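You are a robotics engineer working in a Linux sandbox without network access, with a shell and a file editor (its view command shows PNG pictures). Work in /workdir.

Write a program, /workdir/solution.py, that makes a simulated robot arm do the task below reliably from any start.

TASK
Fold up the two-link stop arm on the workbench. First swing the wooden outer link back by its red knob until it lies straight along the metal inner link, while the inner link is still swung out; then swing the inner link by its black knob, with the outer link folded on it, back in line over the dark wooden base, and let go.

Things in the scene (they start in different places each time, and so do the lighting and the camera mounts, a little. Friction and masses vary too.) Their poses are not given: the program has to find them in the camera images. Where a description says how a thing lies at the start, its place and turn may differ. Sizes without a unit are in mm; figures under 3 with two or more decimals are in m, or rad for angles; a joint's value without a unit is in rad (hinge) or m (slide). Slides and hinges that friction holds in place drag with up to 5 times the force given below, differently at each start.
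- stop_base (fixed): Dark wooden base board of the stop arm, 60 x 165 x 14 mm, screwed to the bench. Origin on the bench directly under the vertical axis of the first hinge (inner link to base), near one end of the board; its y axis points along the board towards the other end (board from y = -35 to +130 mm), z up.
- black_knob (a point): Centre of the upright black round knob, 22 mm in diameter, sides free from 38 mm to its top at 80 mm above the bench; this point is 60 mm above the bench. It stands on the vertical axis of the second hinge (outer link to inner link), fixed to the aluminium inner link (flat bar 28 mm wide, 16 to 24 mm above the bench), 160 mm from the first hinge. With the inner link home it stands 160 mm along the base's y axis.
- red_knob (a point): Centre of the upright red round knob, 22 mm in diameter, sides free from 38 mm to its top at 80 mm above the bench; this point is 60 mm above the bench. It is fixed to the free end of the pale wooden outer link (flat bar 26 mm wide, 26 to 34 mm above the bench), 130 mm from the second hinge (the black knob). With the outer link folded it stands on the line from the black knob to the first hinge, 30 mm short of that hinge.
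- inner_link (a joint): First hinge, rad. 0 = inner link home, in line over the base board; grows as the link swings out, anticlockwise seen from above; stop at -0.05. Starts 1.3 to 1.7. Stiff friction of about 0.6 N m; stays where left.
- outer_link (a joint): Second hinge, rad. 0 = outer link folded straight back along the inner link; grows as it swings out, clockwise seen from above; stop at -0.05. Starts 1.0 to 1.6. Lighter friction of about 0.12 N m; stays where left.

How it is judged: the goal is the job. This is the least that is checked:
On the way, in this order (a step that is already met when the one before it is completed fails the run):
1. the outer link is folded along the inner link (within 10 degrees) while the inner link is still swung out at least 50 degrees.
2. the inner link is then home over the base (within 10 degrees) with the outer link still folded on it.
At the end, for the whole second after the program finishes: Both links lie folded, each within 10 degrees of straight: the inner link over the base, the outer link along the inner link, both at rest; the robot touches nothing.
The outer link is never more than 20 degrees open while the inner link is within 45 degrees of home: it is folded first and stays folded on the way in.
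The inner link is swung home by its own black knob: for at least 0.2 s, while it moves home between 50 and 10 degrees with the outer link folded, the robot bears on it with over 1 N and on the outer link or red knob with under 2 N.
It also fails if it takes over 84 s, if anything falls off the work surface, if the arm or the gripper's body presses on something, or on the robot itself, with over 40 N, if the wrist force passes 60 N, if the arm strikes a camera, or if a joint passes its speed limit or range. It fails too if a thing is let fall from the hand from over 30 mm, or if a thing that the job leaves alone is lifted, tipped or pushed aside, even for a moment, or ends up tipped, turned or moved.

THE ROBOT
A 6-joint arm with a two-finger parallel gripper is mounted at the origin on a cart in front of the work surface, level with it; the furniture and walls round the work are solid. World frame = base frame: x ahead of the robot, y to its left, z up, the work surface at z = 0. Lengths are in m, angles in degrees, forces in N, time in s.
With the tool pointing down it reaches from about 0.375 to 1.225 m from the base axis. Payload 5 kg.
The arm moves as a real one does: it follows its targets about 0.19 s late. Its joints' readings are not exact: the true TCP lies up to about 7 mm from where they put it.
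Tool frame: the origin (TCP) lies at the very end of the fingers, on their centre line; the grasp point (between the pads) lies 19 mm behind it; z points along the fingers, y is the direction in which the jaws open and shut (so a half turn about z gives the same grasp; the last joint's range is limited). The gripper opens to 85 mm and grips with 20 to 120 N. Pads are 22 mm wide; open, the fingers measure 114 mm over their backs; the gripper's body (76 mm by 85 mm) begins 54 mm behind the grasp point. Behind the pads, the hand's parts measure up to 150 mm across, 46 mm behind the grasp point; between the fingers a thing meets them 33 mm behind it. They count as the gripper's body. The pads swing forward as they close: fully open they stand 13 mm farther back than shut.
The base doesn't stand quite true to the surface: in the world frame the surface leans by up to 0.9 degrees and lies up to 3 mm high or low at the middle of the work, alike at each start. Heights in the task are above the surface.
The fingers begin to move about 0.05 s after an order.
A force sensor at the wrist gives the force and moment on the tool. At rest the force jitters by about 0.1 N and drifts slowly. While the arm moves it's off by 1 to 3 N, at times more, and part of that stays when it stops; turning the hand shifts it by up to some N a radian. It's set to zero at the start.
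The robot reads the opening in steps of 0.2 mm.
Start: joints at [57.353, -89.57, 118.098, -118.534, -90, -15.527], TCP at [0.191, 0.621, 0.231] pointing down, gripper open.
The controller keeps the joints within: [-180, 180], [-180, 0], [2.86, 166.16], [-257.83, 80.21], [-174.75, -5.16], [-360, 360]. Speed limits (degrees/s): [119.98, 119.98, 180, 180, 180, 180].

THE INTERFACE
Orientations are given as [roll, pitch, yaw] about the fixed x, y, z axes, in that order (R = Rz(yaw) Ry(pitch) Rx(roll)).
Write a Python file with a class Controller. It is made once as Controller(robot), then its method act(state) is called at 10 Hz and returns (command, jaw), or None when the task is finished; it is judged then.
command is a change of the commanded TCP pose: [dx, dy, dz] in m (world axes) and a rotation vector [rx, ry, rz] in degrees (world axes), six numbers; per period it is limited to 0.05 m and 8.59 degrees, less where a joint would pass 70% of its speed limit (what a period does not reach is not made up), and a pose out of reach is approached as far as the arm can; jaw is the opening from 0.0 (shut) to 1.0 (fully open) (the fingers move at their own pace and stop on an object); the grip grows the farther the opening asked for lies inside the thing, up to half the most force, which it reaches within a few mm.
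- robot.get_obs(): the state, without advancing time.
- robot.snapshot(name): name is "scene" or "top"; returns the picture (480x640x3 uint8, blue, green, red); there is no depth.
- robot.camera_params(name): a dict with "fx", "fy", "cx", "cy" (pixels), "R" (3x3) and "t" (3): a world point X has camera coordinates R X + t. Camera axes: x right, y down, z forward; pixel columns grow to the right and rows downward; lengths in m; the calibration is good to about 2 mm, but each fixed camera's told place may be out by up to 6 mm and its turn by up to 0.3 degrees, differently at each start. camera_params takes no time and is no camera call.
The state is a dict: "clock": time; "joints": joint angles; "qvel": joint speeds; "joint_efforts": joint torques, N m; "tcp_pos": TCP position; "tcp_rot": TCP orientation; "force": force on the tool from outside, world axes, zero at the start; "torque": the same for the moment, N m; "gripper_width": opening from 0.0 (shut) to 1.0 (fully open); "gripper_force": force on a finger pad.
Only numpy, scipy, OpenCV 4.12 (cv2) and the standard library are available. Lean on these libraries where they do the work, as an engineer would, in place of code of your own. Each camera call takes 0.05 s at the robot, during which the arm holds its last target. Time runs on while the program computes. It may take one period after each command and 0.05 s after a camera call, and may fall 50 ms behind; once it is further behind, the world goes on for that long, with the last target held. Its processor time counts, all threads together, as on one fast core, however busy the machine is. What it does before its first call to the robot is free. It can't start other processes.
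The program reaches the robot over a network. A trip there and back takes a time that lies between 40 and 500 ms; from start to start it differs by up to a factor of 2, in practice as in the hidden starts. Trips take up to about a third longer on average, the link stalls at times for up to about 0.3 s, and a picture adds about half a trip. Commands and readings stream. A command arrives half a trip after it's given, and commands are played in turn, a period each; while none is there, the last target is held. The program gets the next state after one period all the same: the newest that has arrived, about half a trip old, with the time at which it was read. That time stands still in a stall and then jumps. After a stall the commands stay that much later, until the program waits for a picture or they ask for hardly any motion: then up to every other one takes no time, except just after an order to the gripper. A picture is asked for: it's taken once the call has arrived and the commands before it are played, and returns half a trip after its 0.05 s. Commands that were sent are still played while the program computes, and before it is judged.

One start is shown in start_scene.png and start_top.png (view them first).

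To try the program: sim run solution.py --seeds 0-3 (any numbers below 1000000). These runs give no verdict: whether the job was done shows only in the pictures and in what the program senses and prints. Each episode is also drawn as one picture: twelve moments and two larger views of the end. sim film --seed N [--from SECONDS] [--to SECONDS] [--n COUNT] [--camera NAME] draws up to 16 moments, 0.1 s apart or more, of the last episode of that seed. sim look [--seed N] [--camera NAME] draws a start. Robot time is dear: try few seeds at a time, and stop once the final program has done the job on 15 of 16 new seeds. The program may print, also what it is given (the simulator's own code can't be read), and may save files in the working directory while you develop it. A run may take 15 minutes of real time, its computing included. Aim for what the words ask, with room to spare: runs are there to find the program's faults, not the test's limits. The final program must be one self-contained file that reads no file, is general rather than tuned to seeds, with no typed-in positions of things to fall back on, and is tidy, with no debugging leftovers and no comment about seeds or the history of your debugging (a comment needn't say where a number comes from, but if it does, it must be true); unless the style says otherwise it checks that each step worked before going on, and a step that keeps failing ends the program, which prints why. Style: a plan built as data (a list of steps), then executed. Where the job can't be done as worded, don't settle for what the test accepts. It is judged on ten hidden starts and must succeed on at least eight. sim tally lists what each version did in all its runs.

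View /workdir/start_scene.png

View /workdir/start_top.png

```bash
cd /workdir; ls -la; sim --help; sim run --help; sim look --help; sim film --help; nproc
```

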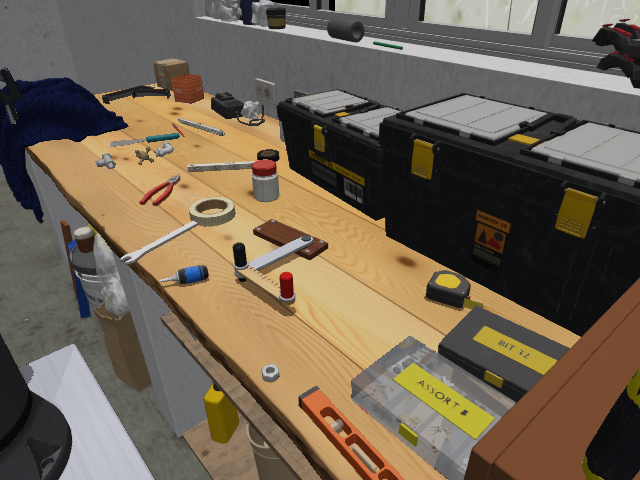

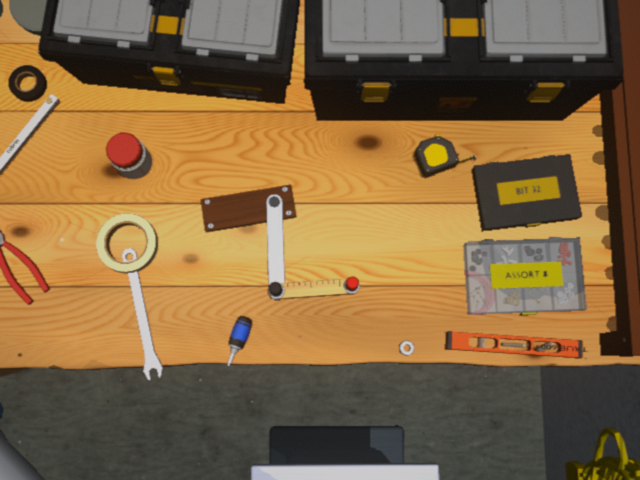

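```text
total 852
drwxr-xr-x  3 agent agent   4096 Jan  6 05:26 .
drwxr-xr-x 23 root  root    4096 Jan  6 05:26 ..
drwxr-xr-x  2 agent agent   4096 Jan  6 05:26 pics
-rw-r--r--  1 agent agent 458911 Jan  1  1970 start_scene.png
-rw-r--r--  1 agent agent 396968 Jan  1  1970 start_top.png
usage: sim [-h] {run,look,film,tally} ...

positional arguments:
  {run,look,film,tally}

options:
  -h, --help            show this help message and exit
usage: sim run [-h] [--seeds SEEDS] [--film] program

positional arguments:
  program

options:
  -h, --help     show this help message and exit
  --seeds SEEDS
  --film
usage: sim look [-h] [--seed SEED] [--camera CAMERA]

options:
  -h, --help       show this help message and exit
  --seed SEED
  --camera CAMERA
usage: sim film [-h] [--seed SEED] [--from START] [--to STOP] [--n N]
                [--camera CAMERA]

options:
  -h, --help       show this help message and exit
  --seed SEED
  --from START
  --to STOP
  --n N
  --camera CAMERA
4
```

```bash
cd /workdir; for s in 1 2 3; do sim look --seed $s --camera top; done; sim look --seed 1; ls pics; sim tally
```

```text
picture: /workdir/pics/look_1.png
picture: /workdir/pics/look_2.png
picture: /workdir/pics/look_3.png
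picture: /workdir/pics/look_4.png
look_1.png
look_2.png
look_3.png
look_4.png
no runs yet
```

```bash
cd /workdir; python3 -c "
import cv2,numpy as np
I=[cv2.imread(f'pics/look_{i}.png') for i in (1,2,3,4)]
print([i.shape for i in I])
I=[cv2.resize(i,(640,480)) for i in I]
cv2.imwrite('m.png',np.vstack([np.hstack(I[:2]),np.hstack(I[2:])]))"
```

View /workdir/m.png

```text
[(480, 640, 3), (480, 640, 3), (480, 640, 3), (480, 640, 3)]
```

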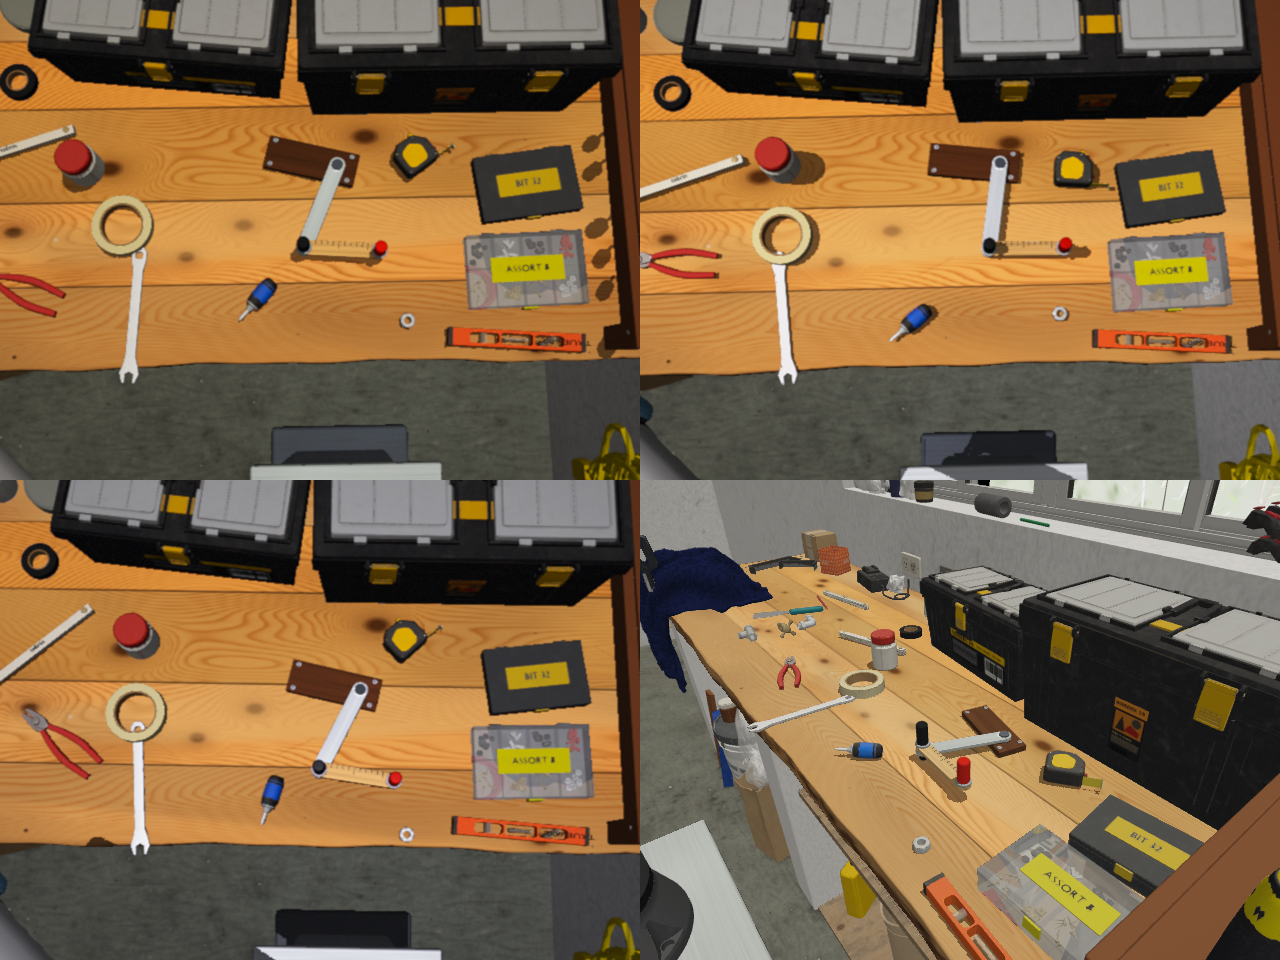

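```bash
cd /workdir; mkdir -p data; cat > cap.py <<'E'
import numpy as np, pickle, time
class Controller:
    def __init__(s, robot): s.r=robot
    def act(s, st):
        d={}
        for n in ('top','scene'):
            d[n]=s.r.snapshot(n); d[n+'_p']=s.r.camera_params(n)
            print(n,{k:np.round(v,3).tolist() for k,v in d[n+'_p'].items()}, -np.array(d[n+'_p']['R']).T@np.array(d[n+'_p']['t']))
        print(st, s.r.get_obs()['clock'])
        pickle.dump(d,open('data/c%d.pkl'%(int(d['top'].sum())%100000),'wb'))
        return None
E
sim run cap.py --seeds 0-5; ls data
```

```text
seed 0: ran (2.46 s)
  peaks (forces smoothed over 0.04 s; joint_speed as a share of its limit): {'wrist_N': 0.03, 'joint_speed': 0.0}
  printed:
    top {'fx': 777.098, 'fy': 777.098, 'cx': 333.784, 'cy': 228.422, 'R': [[-0.004, -1.0, 0.014], [-0.978, 0.001, -0.209], [0.209, -0.014, -0.978]], 't': [0.039, 0.569, 1.264]} [0.29245888 0.05620453 1.35431519]
    scene {'fx': 468.128, 'fy': 468.128, 'cx': 319.523, 'cy': 247.531, 'R': [[0.78, -0.626, -0.025], [-0.37, -0.428, -0.825], [0.505, 0.652, -0.565]], 't': [-0.415, 0.26, 0.595]} [ 0.11919607 -0.53687309  0.54037721]
    {'clock': 0.0, 'joints': array([  57.35300836,  -89.57051183,  118.09818046, -118.53349173,
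            -90.00018247,  -15.52732872]), 'qvel': array([ 0.03246792, -0.03501237, -0.10243024,  0.0062494 , -0.10341581,
            0.01331317]), 'joint_efforts': array([-4.11771012e-01, -4.13065472e+01, -4.15762002e+01, -4.16077794e+00,
           -1.59169564e-03,  1.36765467e-02]), 'tcp_pos': array([0.19135436, 0.62121464, 0.23134503]), 'tcp_rot': array([ 1.79998265e+02, -5.56172277e-03,  7.28803372e+01]), 'force': array([0., 0., 0.]), 'torque': array([-8.93242416e-05, -1.25682062e-03,  7.60263861e-04]), 'gripper_force': 0.0, 'gripper_width': 1.0008196721311475} 1.0
seed 1: ran (2.23 s)
  peaks (forces smoothed over 0.04 s; joint_speed as a share of its limit): {'wrist_N': 0.03, 'joint_speed': 0.0}
  printed:
    top {'fx': 777.098, 'fy': 777.098, 'cx': 333.784, 'cy': 228.422, 'R': [[-0.019, -1.0, 0.016], [-0.983, 0.016, -0.185], [0.185, -0.019, -0.983]], 't': [0.03, 0.537, 1.273]} [0.29220464 0.04545831 1.34996813]
    scene {'fx': 468.128, 'fy': 468.128, 'cx': 319.523, 'cy': 247.531, 'R': [[0.78, -0.626, -0.0], [-0.352, -0.438, -0.827], [0.518, 0.645, -0.562]], 't': [-0.43, 0.27, 0.569]} [ 0.1353844  -0.51845678  0.54270289]
    {'clock': 0.0, 'joints': array([  57.35308907,  -89.57043787,  118.09806791, -118.53357206,
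            -90.00015967,  -15.52711525]), 'qvel': array([-0.02263733,  0.00383299, -0.09067724,  0.03609782,  0.04992491,
            0.08284335]), 'joint_efforts': array([-4.04376484e-01, -4.13512619e+01, -4.15593233e+01, -4.15571395e+00,
            3.60891712e-02,  3.17911169e-02]), 'tcp_pos': array([0.19135424, 0.62121629, 0.23134561]), 'tcp_rot': array([ 1.79998256e+02, -5.68241464e-03,  7.28802044e+01]), 'force': array([0., 0., 0.]), 'torque': array([0.01456727, 0.00971095, 0.00548911]), 'gripper_force': 0.0, 'gripper_width': 1.0008196721311475} 0.8
seed 2: ran (2.3 s)
  peaks (forces smoothed over 0.04 s; joint_speed as a share of its limit): {'wrist_N': 0.03, 'joint_speed': 0.0}
  printed:
    top {'fx': 777.098, 'fy': 777.098, 'cx': 333.784, 'cy': 228.422, 'R': [[-0.025, -1.0, 0.005], [-0.979, 0.023, -0.204], [0.204, -0.01, -0.979]], 't': [0.039, 0.553, 1.294]} [0.27867639 0.03829864 1.37902364]
    scene {'fx': 468.128, 'fy': 468.128, 'cx': 319.523, 'cy': 247.531, 'R': [[0.785, -0.62, 0.006], [-0.351, -0.452, -0.82], [0.511, 0.642, -0.572]], 't': [-0.426, 0.248, 0.6]} [ 0.11459051 -0.53706458  0.54900445]
    {'clock': 0.0, 'joints': array([  57.3531977 ,  -89.5704351 ,  118.09811982, -118.53349925,
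            -90.00024747,  -15.5270505 ]), 'qvel': array([-0.03257455, -0.04591939,  0.02804415,  0.06816546,  0.01131303,
           -0.04528088]), 'joint_efforts': array([-4.11648514e-01, -4.13813196e+01, -4.15775328e+01, -4.16145772e+00,
            1.50240902e-03, -2.45259298e-02]), 'tcp_pos': array([0.19135297, 0.62121568, 0.23134486]), 'tcp_rot': array([ 1.79998205e+02, -5.53608658e-03,  7.28802483e+01]), 'force': array([0., 0., 0.]), 'torque': array([-0.00022362,  0.00211631,  0.00159589]), 'gripper_force': 0.0, 'gripper_width': 1.0008196721311475} 0.8083
seed 3: ran (2.06 s)
  peaks (forces smoothed over 0.04 s; joint_speed as a share of its limit): {'wrist_N': 0.03, 'joint_speed': 0.0}
  printed:
    top {'fx': 777.098, 'fy': 777.098, 'cx': 333.784, 'cy': 228.422, 'R': [[0.019, -1.0, 0.013], [-0.981, -0.021, -0.192], [0.192, -0.01, -0.981]], 't': [0.014, 0.553, 1.292]} [0.29389129 0.03780785 1.37384122]
    scene {'fx': 468.128, 'fy': 468.128, 'cx': 319.523, 'cy': 247.531, 'R': [[0.806, -0.591, 0.025], [-0.315, -0.465, -0.827], [0.5, 0.659, -0.562]], 't': [-0.424, 0.252, 0.595]} [ 0.12417218 -0.52533607  0.55305501]
    {'clock': 0.0, 'joints': array([  57.35311943,  -89.57044962,  118.09803921, -118.53350842,
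            -90.00005104,  -15.52715777]), 'qvel': array([-0.04569774,  0.02960055, -0.01390917,  0.08402792, -0.05271372,
           -0.02656764]), 'joint_efforts': array([-4.40188381e-01, -4.14318195e+01, -4.15852149e+01, -4.12320181e+00,
            1.75934402e-02, -4.85316029e-03]), 'tcp_pos': array([0.19135342, 0.62121665, 0.23134592]), 'tcp_rot': array([ 1.79998366e+02, -5.68916132e-03,  7.28802773e+01]), 'force': array([0., 0., 0.]), 'torque': array([-0.011468  ,  0.0017962 ,  0.00874234]), 'gripper_force': 0.0, 'gripper_width': 1.0008196721311475} 0.65
seed 4: ran (2.38 s)
  peaks (forces smoothed over 0.04 s; joint_speed as a share of its limit): {'wrist_N': 0.03, 'joint_speed': 0.0}
  printed:
    top {'fx': 777.098, 'fy': 777.098, 'cx': 333.784, 'cy': 228.422, 'R': [[-0.071, -0.997, 0.007], [-0.975, 0.068, -0.212], [0.211, -0.022, -0.977]], 't': [0.055, 0.569, 1.255]} [0.29437127 0.04362221 1.34657371]
    scene {'fx': 468.128, 'fy': 468.128, 'cx': 319.523, 'cy': 247.531, 'R': [[0.779, -0.626, 0.006], [-0.368, -0.466, -0.805], [0.507, 0.625, -0.594]], 't': [-0.427, 0.263, 0.59]} [ 0.13073883 -0.51438308  0.56434079]
    {'clock': 0.0, 'joints': array([  57.35310809,  -89.57043447,  118.09809703, -118.53344371,
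            -90.00014283,  -15.52716327]), 'qvel': array([-0.01608929,  0.00865558, -0.04529568,  0.00384468, -0.07375096,
            0.03226846]), 'joint_efforts': array([-4.17595284e-01, -4.14077768e+01, -4.15853676e+01, -4.14793528e+00,
           -2.89929036e-02, -1.86229747e-02]), 'tcp_pos': array([0.19135346, 0.62121562, 0.23134499]), 'tcp_rot': array([ 1.79998315e+02, -5.53192677e-03,  7.28802714e+01]), 'force': array([0., 0., 0.]), 'torque': array([ 0.00203433, -0.00380488,  0.01780498]), 'gripper_force': 0.0, 'gripper_width': 1.0008196721311475} 0.9167
seed 5: ran (2.13 s)
  peaks (forces smoothed over 0.04 s; joint_speed as a share of its limit): {'wrist_N': 0.03, 'joint_speed': 0.0}
  printed:
    top {'fx': 777.098, 'fy': 777.098, 'cx': 333.784, 'cy': 228.422, 'R': [[-0.036, -0.999, 0.009], [-0.976, 0.033, -0.216], [0.216, -0.017, -0.976]], 't': [0.041, 0.559, 1.287]} [0.26899802 0.0441859  1.37675297]
    scene {'fx': 468.128, 'fy': 468.128, 'cx': 319.523, 'cy': 247.531, 'R': [[0.766, -0.643, -0.009], [-0.354, -0.41, -0.84], [0.536, 0.647, -0.542]], 't': [-0.419, 0.291, 0.555]} [ 0.12610619 -0.50919984  0.54124796]
    {'clock': 0.0, 'joints': array([  57.35312551,  -89.57052004,  118.09807604, -118.5336315 ,
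            -90.0001275 ,  -15.52726468]), 'qvel': array([ 0.01427313,  0.07388539, -0.06147931, -0.03170885, -0.01241211,
            0.01206026]), 'joint_efforts': array([-4.14222385e-01, -4.14702735e+01, -4.16195218e+01, -4.13221868e+00,
           -3.81449449e-02,  1.59121438e-02]), 'tcp_pos': array([0.19135379, 0.62121663, 0.23134654]), 'tcp_rot': array([ 1.79998251e+02, -5.81963493e-03,  7.28803903e+01]), 'force': array([0., 0., 0.]), 'torque': array([-0.01713535, -0.00602669, -0.00146188]), 'gripper_force': 0.0, 'gripper_width': 1.0008196721311475} 0.7
6 run
c43579.pkl
c52642.pkl
c60886.pkl
c7654.pkl
c851.pkl
c92197.pkl
```

```bash
cd /workdir; cat > v0.py <<'E'
import cv2,numpy as np,pickle,glob
rows=[];sc=[]
for f in sorted(glob.glob('data/c*.pkl')):
    d=pickle.load(open(f,'rb'))
    rows.append(cv2.resize(d['top'][120:330,190:450],None,fx=2.5,fy=2.5,interpolation=cv2.INTER_CUBIC))
    sc.append(cv2.resize(d['scene'][180:350,200:420],None,fx=3,fy=3,interpolation=cv2.INTER_CUBIC))
cv2.imwrite('m.png',np.vstack([np.hstack(rows[:3]),np.hstack(rows[3:])]))
cv2.imwrite('m2.png',np.vstack([np.hstack(sc[:3]),np.hstack(sc[3:])]))
E
python3 v0.py
```

View /workdir/m.png

View /workdir/m2.png

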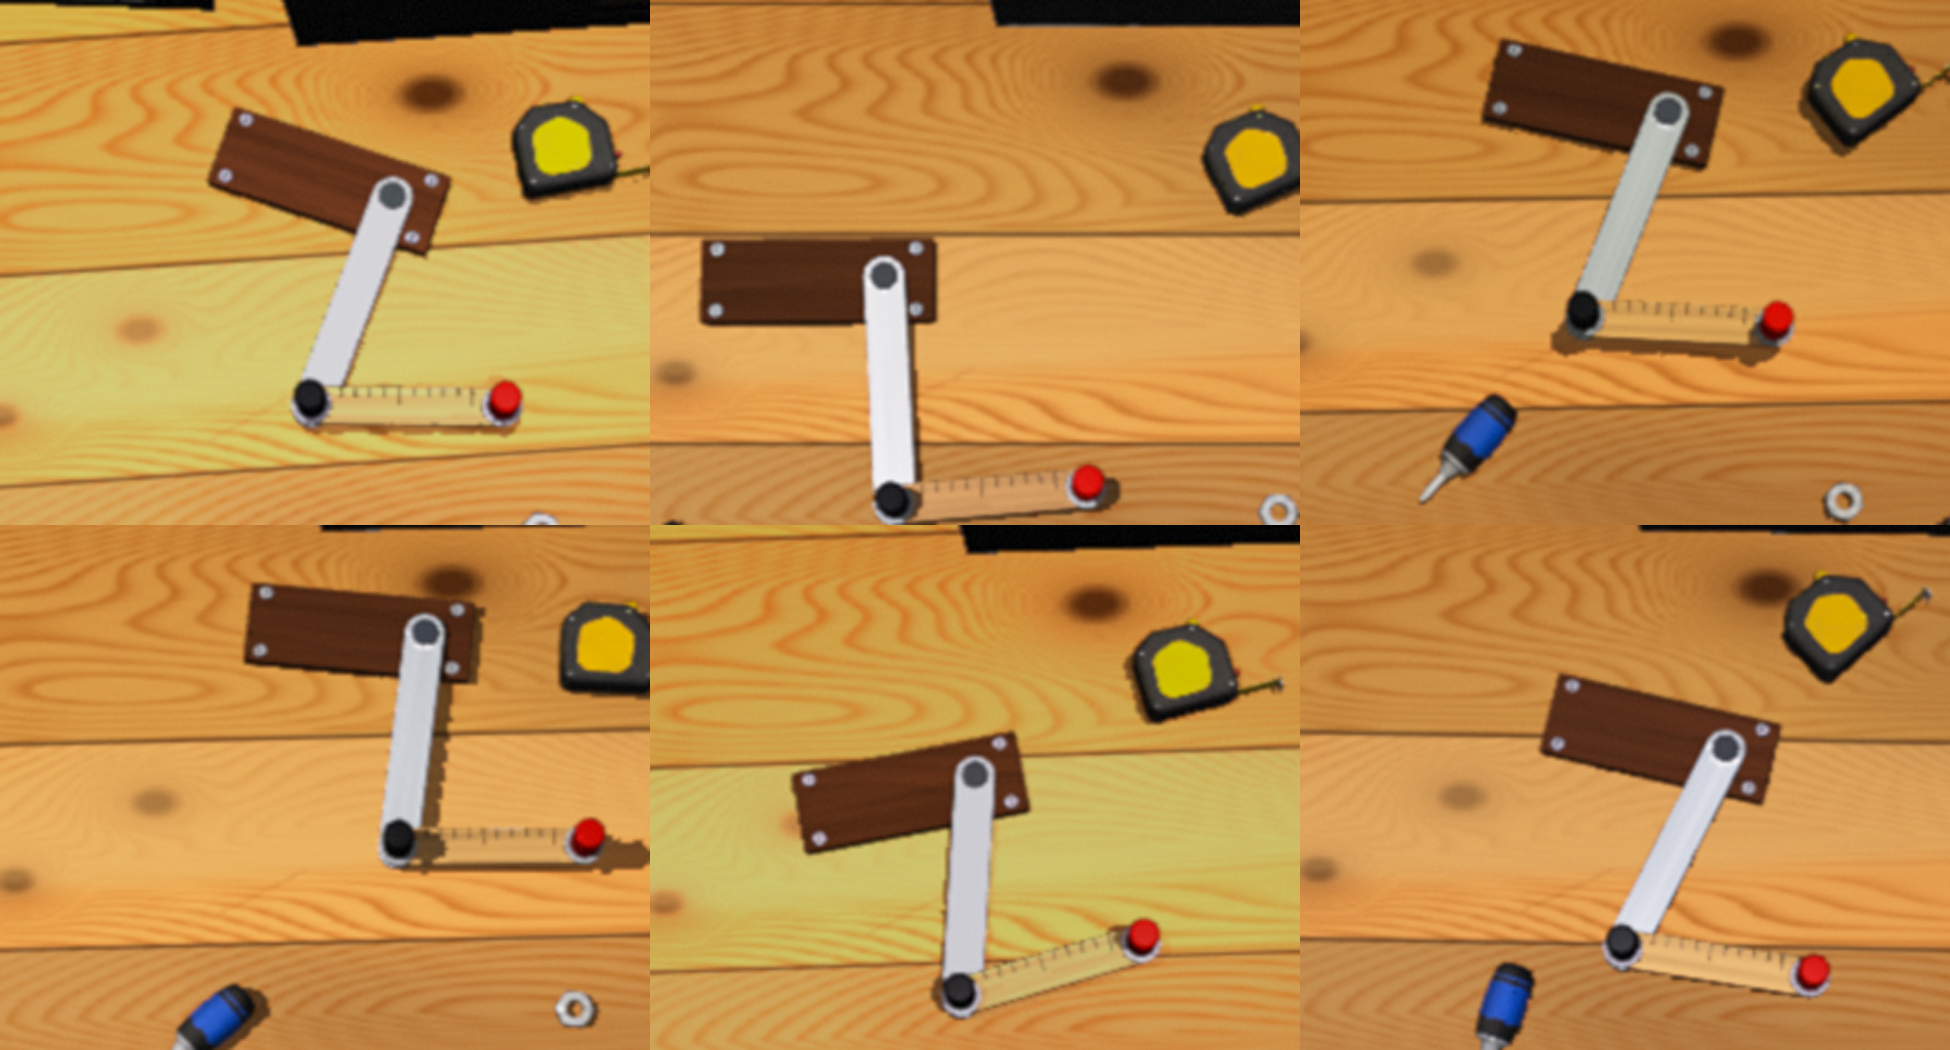

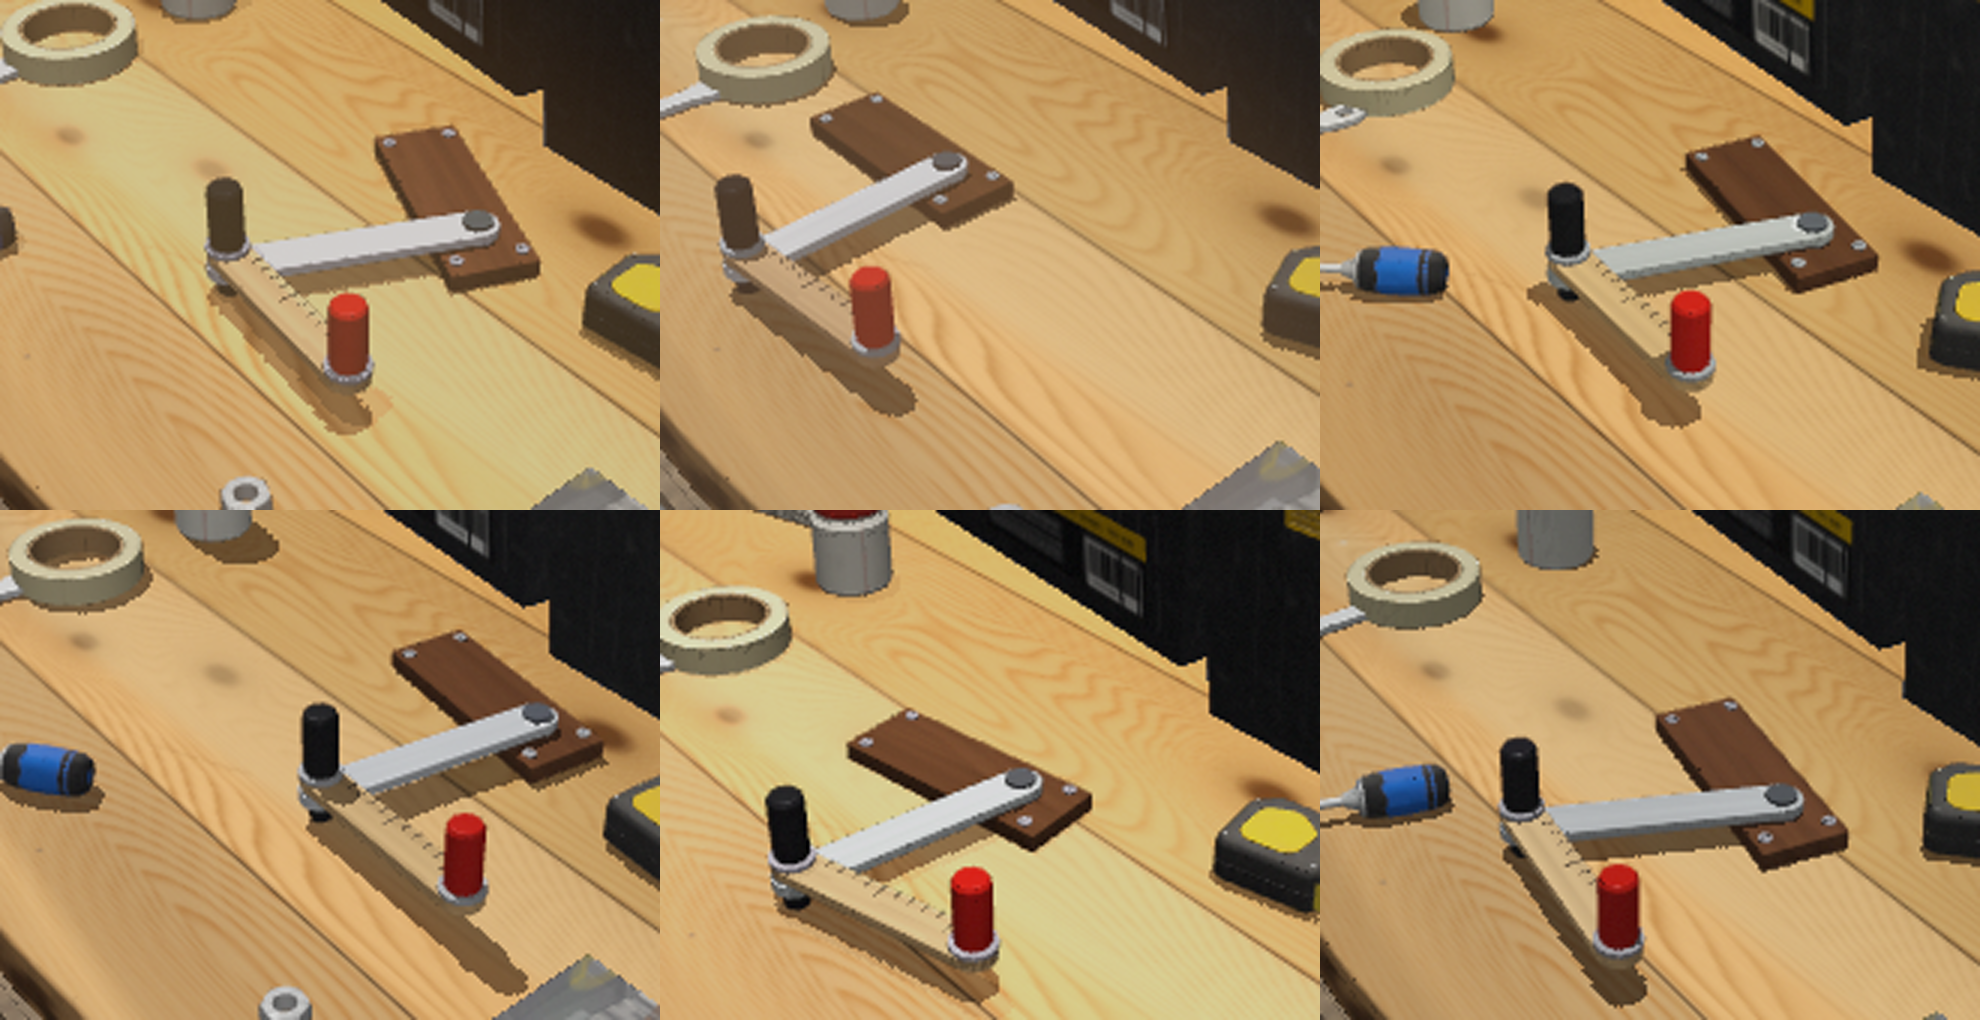

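```bash
cd /workdir; cat > solution.py <<'E'
"""Fold up the two-link stop arm: the outer link by its red knob, then the inner by its black knob.

The top camera finds the knobs, the first hinge and the base board. The offset between camera and
arm is measured by closing the jaws slowly on the red knob in two directions. Each knob is then held
lightly and carried round its hinge, with the hand turning along, and a picture checks the result.
Lengths are in m, angles in rad, forces in N.
"""
from collections import namedtuple
from itertools import product

import cv2
import numpy as np
from scipy.ndimage import map_coordinates
from scipy.spatial.transform import Rotation

# The stop arm
INNER_LENGTH, OUTER_LENGTH = 0.160, 0.130
KNOB_WIDTH = 0.022
KNOB_Z, CAP_Z, BAR_Z, BOARD_Z = 0.059, 0.026, 0.024, 0.014
BOARD_HALF_WIDTH, BOARD_LENGTH = 0.030, 0.130
LENGTH_TOLERANCE = 0.007


class StepFailed(Exception):
    """A step did not do what it should."""


def unit(angle):
    return np.array([np.cos(angle), np.sin(angle)])


def heading(vector):
    return np.arctan2(vector[1], vector[0])


def wrap(angle, period=2 * np.pi):
    return (angle + period / 2) % period - period / 2


# ---------------------------------------------------------------- vision

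class View:
    """A picture of the top camera with its calibration."""

    def __init__(self, image, params):
        self.image = image.astype(np.float32)
        self.focal = params["fx"]
        intrinsics = np.array([[params["fx"], 0, params["cx"]], [0, params["fy"], params["cy"]], [0, 0, 1]])
        self.projection = intrinsics @ np.column_stack([params["R"], params["t"]])

    def homography(self, z):
        """Maps (x, y) at height z to pixels."""
        p = self.projection
        return np.column_stack([p[:, 0], p[:, 1], p[:, 2] * z + p[:, 3]])

    def sample(self, channel, points, z):
        """A channel's values at the (x, y) points at height z."""
        pixels = cv2.perspectiveTransform(points.reshape(1, -1, 2), self.homography(z))[0]
        return map_coordinates(channel, pixels.T[::-1], order=1, mode="nearest")

    def spots(self, channel, levels, z):
        """(x, y) at height z of the round spots of about a knob's size that are dark in a channel."""
        to_world = np.linalg.inv(self.homography(z))
        rows, columns = channel.shape
        depth = 1 / (to_world @ [columns / 2, rows / 2, 1])[2]
        area = np.pi * (KNOB_WIDTH / 2 * self.focal / depth) ** 2
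        params = cv2.SimpleBlobDetector_Params()
        params.minThreshold, params.maxThreshold = levels
        params.thresholdStep, params.minRepeatability = 8, 2
        params.minArea, params.maxArea = 0.3 * area, 2.0 * area
        params.minInertiaRatio, params.minConvexity = 0.3, 0.85
        found = cv2.SimpleBlobDetector_create(params).detect(np.clip(channel, 0, 255).astype(np.uint8))
        if not found:
            return []
        return list(cv2.perspectiveTransform(np.array([[k.pt for k in found]]), to_world)[0])


def length_error(a, b, length):
    return abs(np.linalg.norm(a - b) - length)


def find_knobs(view):
    """All (black, red) pairs of spots that lie an outer link apart."""
    _, green, red = cv2.split(view.image)
    not_red = 255 * (green + 10) / (red + 10)
    reds = view.spots(not_red, (60, 125), KNOB_Z)
    blacks = view.spots(red, (35, 110), KNOB_Z)
    return [(b, r) for b, r in product(blacks, reds) if length_error(b, r, OUTER_LENGTH) < LENGTH_TOLERANCE]


def find_stop_arm(view):
    """The first hinge and the knobs: a pair of knobs joined to a dark cap by a bare metal bar."""
    whiteness = view.image.min(axis=2) / (view.image.max(axis=2) + 10)
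    caps = view.spots(view.image[..., 2], (70, 170), CAP_Z)
    fits = []
    for (black, red), hinge in product(find_knobs(view), caps):
        if length_error(black, hinge, INNER_LENGTH) < LENGTH_TOLERANCE:
            bar = hinge + np.linspace(0.12, 0.75, 20)[:, None] * (black - hinge)
            fits.append((view.sample(whiteness, bar, BAR_Z).mean(), hinge, black, red))
    if not fits or max(fit[0] for fit in fits) < 0.6:
        raise StepFailed("the stop arm is not to be seen")
    return max(fits, key=lambda fit: fit[0])[1:]


def find_home(view, hinge):
    """The board's heading from the hinge: where its long edges show best, dark inside, bright outside."""
    brightness = np.log(view.image[..., 2] + 10)
    along = np.linspace(0.030, BOARD_LENGTH - 0.005, 40)[:, None]

    def edge_contrast(angle):
        def line(offset):
            points = hinge + along * unit(angle) + offset * unit(angle + np.pi / 2)
            return view.sample(brightness, points, BOARD_Z)
        return np.mean([line(side * (BOARD_HALF_WIDTH + 0.003)) - line(side * (BOARD_HALF_WIDTH - 0.003))
                        for side in (-1, 1)])

    coarse = max(np.radians(np.arange(0, 360, 2)), key=edge_contrast)
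    home = max(coarse + np.radians(np.arange(-2, 2, 0.2)), key=edge_contrast)
    if edge_contrast(home) < 0.25:
        raise StepFailed("the base board is not to be seen")
    return home
E
cat > tv.py <<'E'
import cv2,numpy as np,pickle,glob,time,sys
from solution import *
D=[pickle.load(open(f,'rb')) for f in sorted(glob.glob('data/c*.pkl'))]
items=[(d['top'],d['top_p']) for d in D]+[(cv2.imread(f),D[2]['top_p']) for f in sorted(glob.glob('looks/*.png'))]
T=[]
for im,p in items:
    t=time.time(); v=View(im,p); o=cv2.resize(im,None,fx=2,fy=2,interpolation=cv2.INTER_CUBIC)
    try:
        h,b,r=find_stop_arm(v); a=find_home(v,h)
        print(len(find_knobs(v)),h.round(3),b.round(3),r.round(3),'L %.1f %.1f home %.1f q %.2f %.2f t %.2f'%(1e3*np.linalg.norm(h-b),1e3*np.linalg.norm(r-b),np.degrees(a),wrap(heading(b-h)-a),wrap(heading(h-b)-heading(r-b)),time.time()-t))
        P=lambda x,z: tuple(((cv2.perspectiveTransform(x.reshape(1,1,2),v.homography(z))[0,0]+.5)*2-.5).round().astype(int).tolist())
        for x,z in((h,.026),(b,.08),(r,.08)): cv2.circle(o,P(x,z),13,(0,255,0),1)
        c=[P(h+u*unit(a)+w*unit(a+np.pi/2),.014) for u,w in((-.035,-.03),(.13,-.03),(.13,.03),(-.035,.03))]
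        cv2.polylines(o,[np.array(c)],True,(255,255,0),1)
    except StepFailed as e: print('FAIL',e)
    T.append(o[240:680,360:900])
while len(T)%4: T.append(T[0]*0)
for k in range(0,len(T),12):
    cv2.imwrite('m%d.png'%(k//12),np.vstack([np.hstack(T[i:i+4]) for i in range(k,min(k+12,len(T)),4)]))
E
mkdir -p looks; for s in $(seq 10 27); do f=$(sim look --seed $s --camera top | awk '{print $2}'); mv $f looks/$s.png; done; python3 tv.py
```

View /workdir/m0.png

View /workdir/m1.png

```text
1 [ 0.632 -0.012] [0.487 0.054] [ 0.478 -0.075] L 159.4 129.7 home 69.0 q 1.51 1.21 t 0.06
1 [0.574 0.125] [0.414 0.115] [ 0.426 -0.014] L 160.4 129.4 home 92.2 q 1.60 1.54 t 0.05
1 [0.657 0.012] [0.508 0.073] [ 0.501 -0.057] L 160.9 130.7 home 78.2 q 1.39 1.23 t 0.06
1 [ 0.682 -0.025] [ 0.523 -0.001] [ 0.522 -0.131] L 160.6 130.0 home 85.2 q 1.51 1.43 t 0.06
1 [0.585 0.046] [0.427 0.062] [ 0.46  -0.066] L 159.2 131.6 home 100.6 q 1.29 1.21 t 0.05
1 [ 0.594 -0.021] [0.45  0.049] [ 0.433 -0.081] L 160.5 130.7 home 79.4 q 1.31 1.25 t 0.06
1 [0.651 0.008] [0.496 0.005] [ 0.561 -0.107] L 154.7 129.0 home 97.4 q 1.46 1.07 t 0.06
1 [0.641 0.05 ] [0.489 0.082] [ 0.467 -0.045] L 155.5 128.8 home 92.4 q 1.32 1.53 t 0.06
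1 [0.631 0.15 ] [0.478 0.167] [0.52  0.047] L 153.9 127.1 home 93.0 q 1.40 1.12 t 0.06
1 [0.704 0.114] [0.546 0.102] [ 0.561 -0.028] L 158.7 130.3 home 111.0 q 1.28 1.53 t 0.06
1 [0.527 0.115] [0.385 0.054] [ 0.463 -0.051] L 154.9 130.7 home 115.8 q 1.53 1.33 t 0.06
1 [ 0.62  -0.061] [0.481 0.015] [ 0.484 -0.117] L 157.8 132.4 home 66.8 q 1.47 1.05 t 0.05
2 [0.648 0.028] [0.506 0.089] [ 0.528 -0.036] L 154.8 127.6 home 70.2 q 1.51 0.99 t 0.06
1 [0.603 0.028] [0.442 0.042] [ 0.48  -0.086] L 161.2 132.7 home 98.0 q 1.35 1.20 t 0.06
FAIL the stop arm is not to be seen
1 [0.606 0.106] [0.456 0.139] [0.449 0.013] L 153.9 126.6 home 87.8 q 1.39 1.41 t 0.06
1 [0.558 0.024] [0.402 0.045] [ 0.454 -0.076] L 157.1 131.6 home 90.4 q 1.43 1.04 t 0.06
1 [0.586 0.131] [0.434 0.158] [0.412 0.033] L 154.7 127.1 home 83.4 q 1.51 1.56 t 0.06
1 [0.616 0.017] [0.462 0.02 ] [ 0.459 -0.108] L 154.0 127.5 home 95.6 q 1.46 1.58 t 0.06
1 [0.674 0.144] [0.52  0.148] [0.526 0.022] L 154.5 126.0 home 91.0 q 1.53 1.50 t 0.06
1 [0.669 0.108] [0.515 0.068] [ 0.58  -0.046] L 159.1 131.2 home 109.8 q 1.48 1.31 t 0.06
1 [0.661 0.113] [0.509 0.086] [ 0.589 -0.017] L 154.5 130.1 home 117.0 q 1.28 1.09 t 0.06
1 [0.554 0.094] [0.412 0.034] [ 0.489 -0.069] L 154.5 129.0 home 110.4 q 1.61 1.33 t 0.06
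1 [0.576 0.126] [0.44  0.051] [ 0.515 -0.054] L 155.2 129.0 home 115.0 q 1.64 1.46 t 0.06
```

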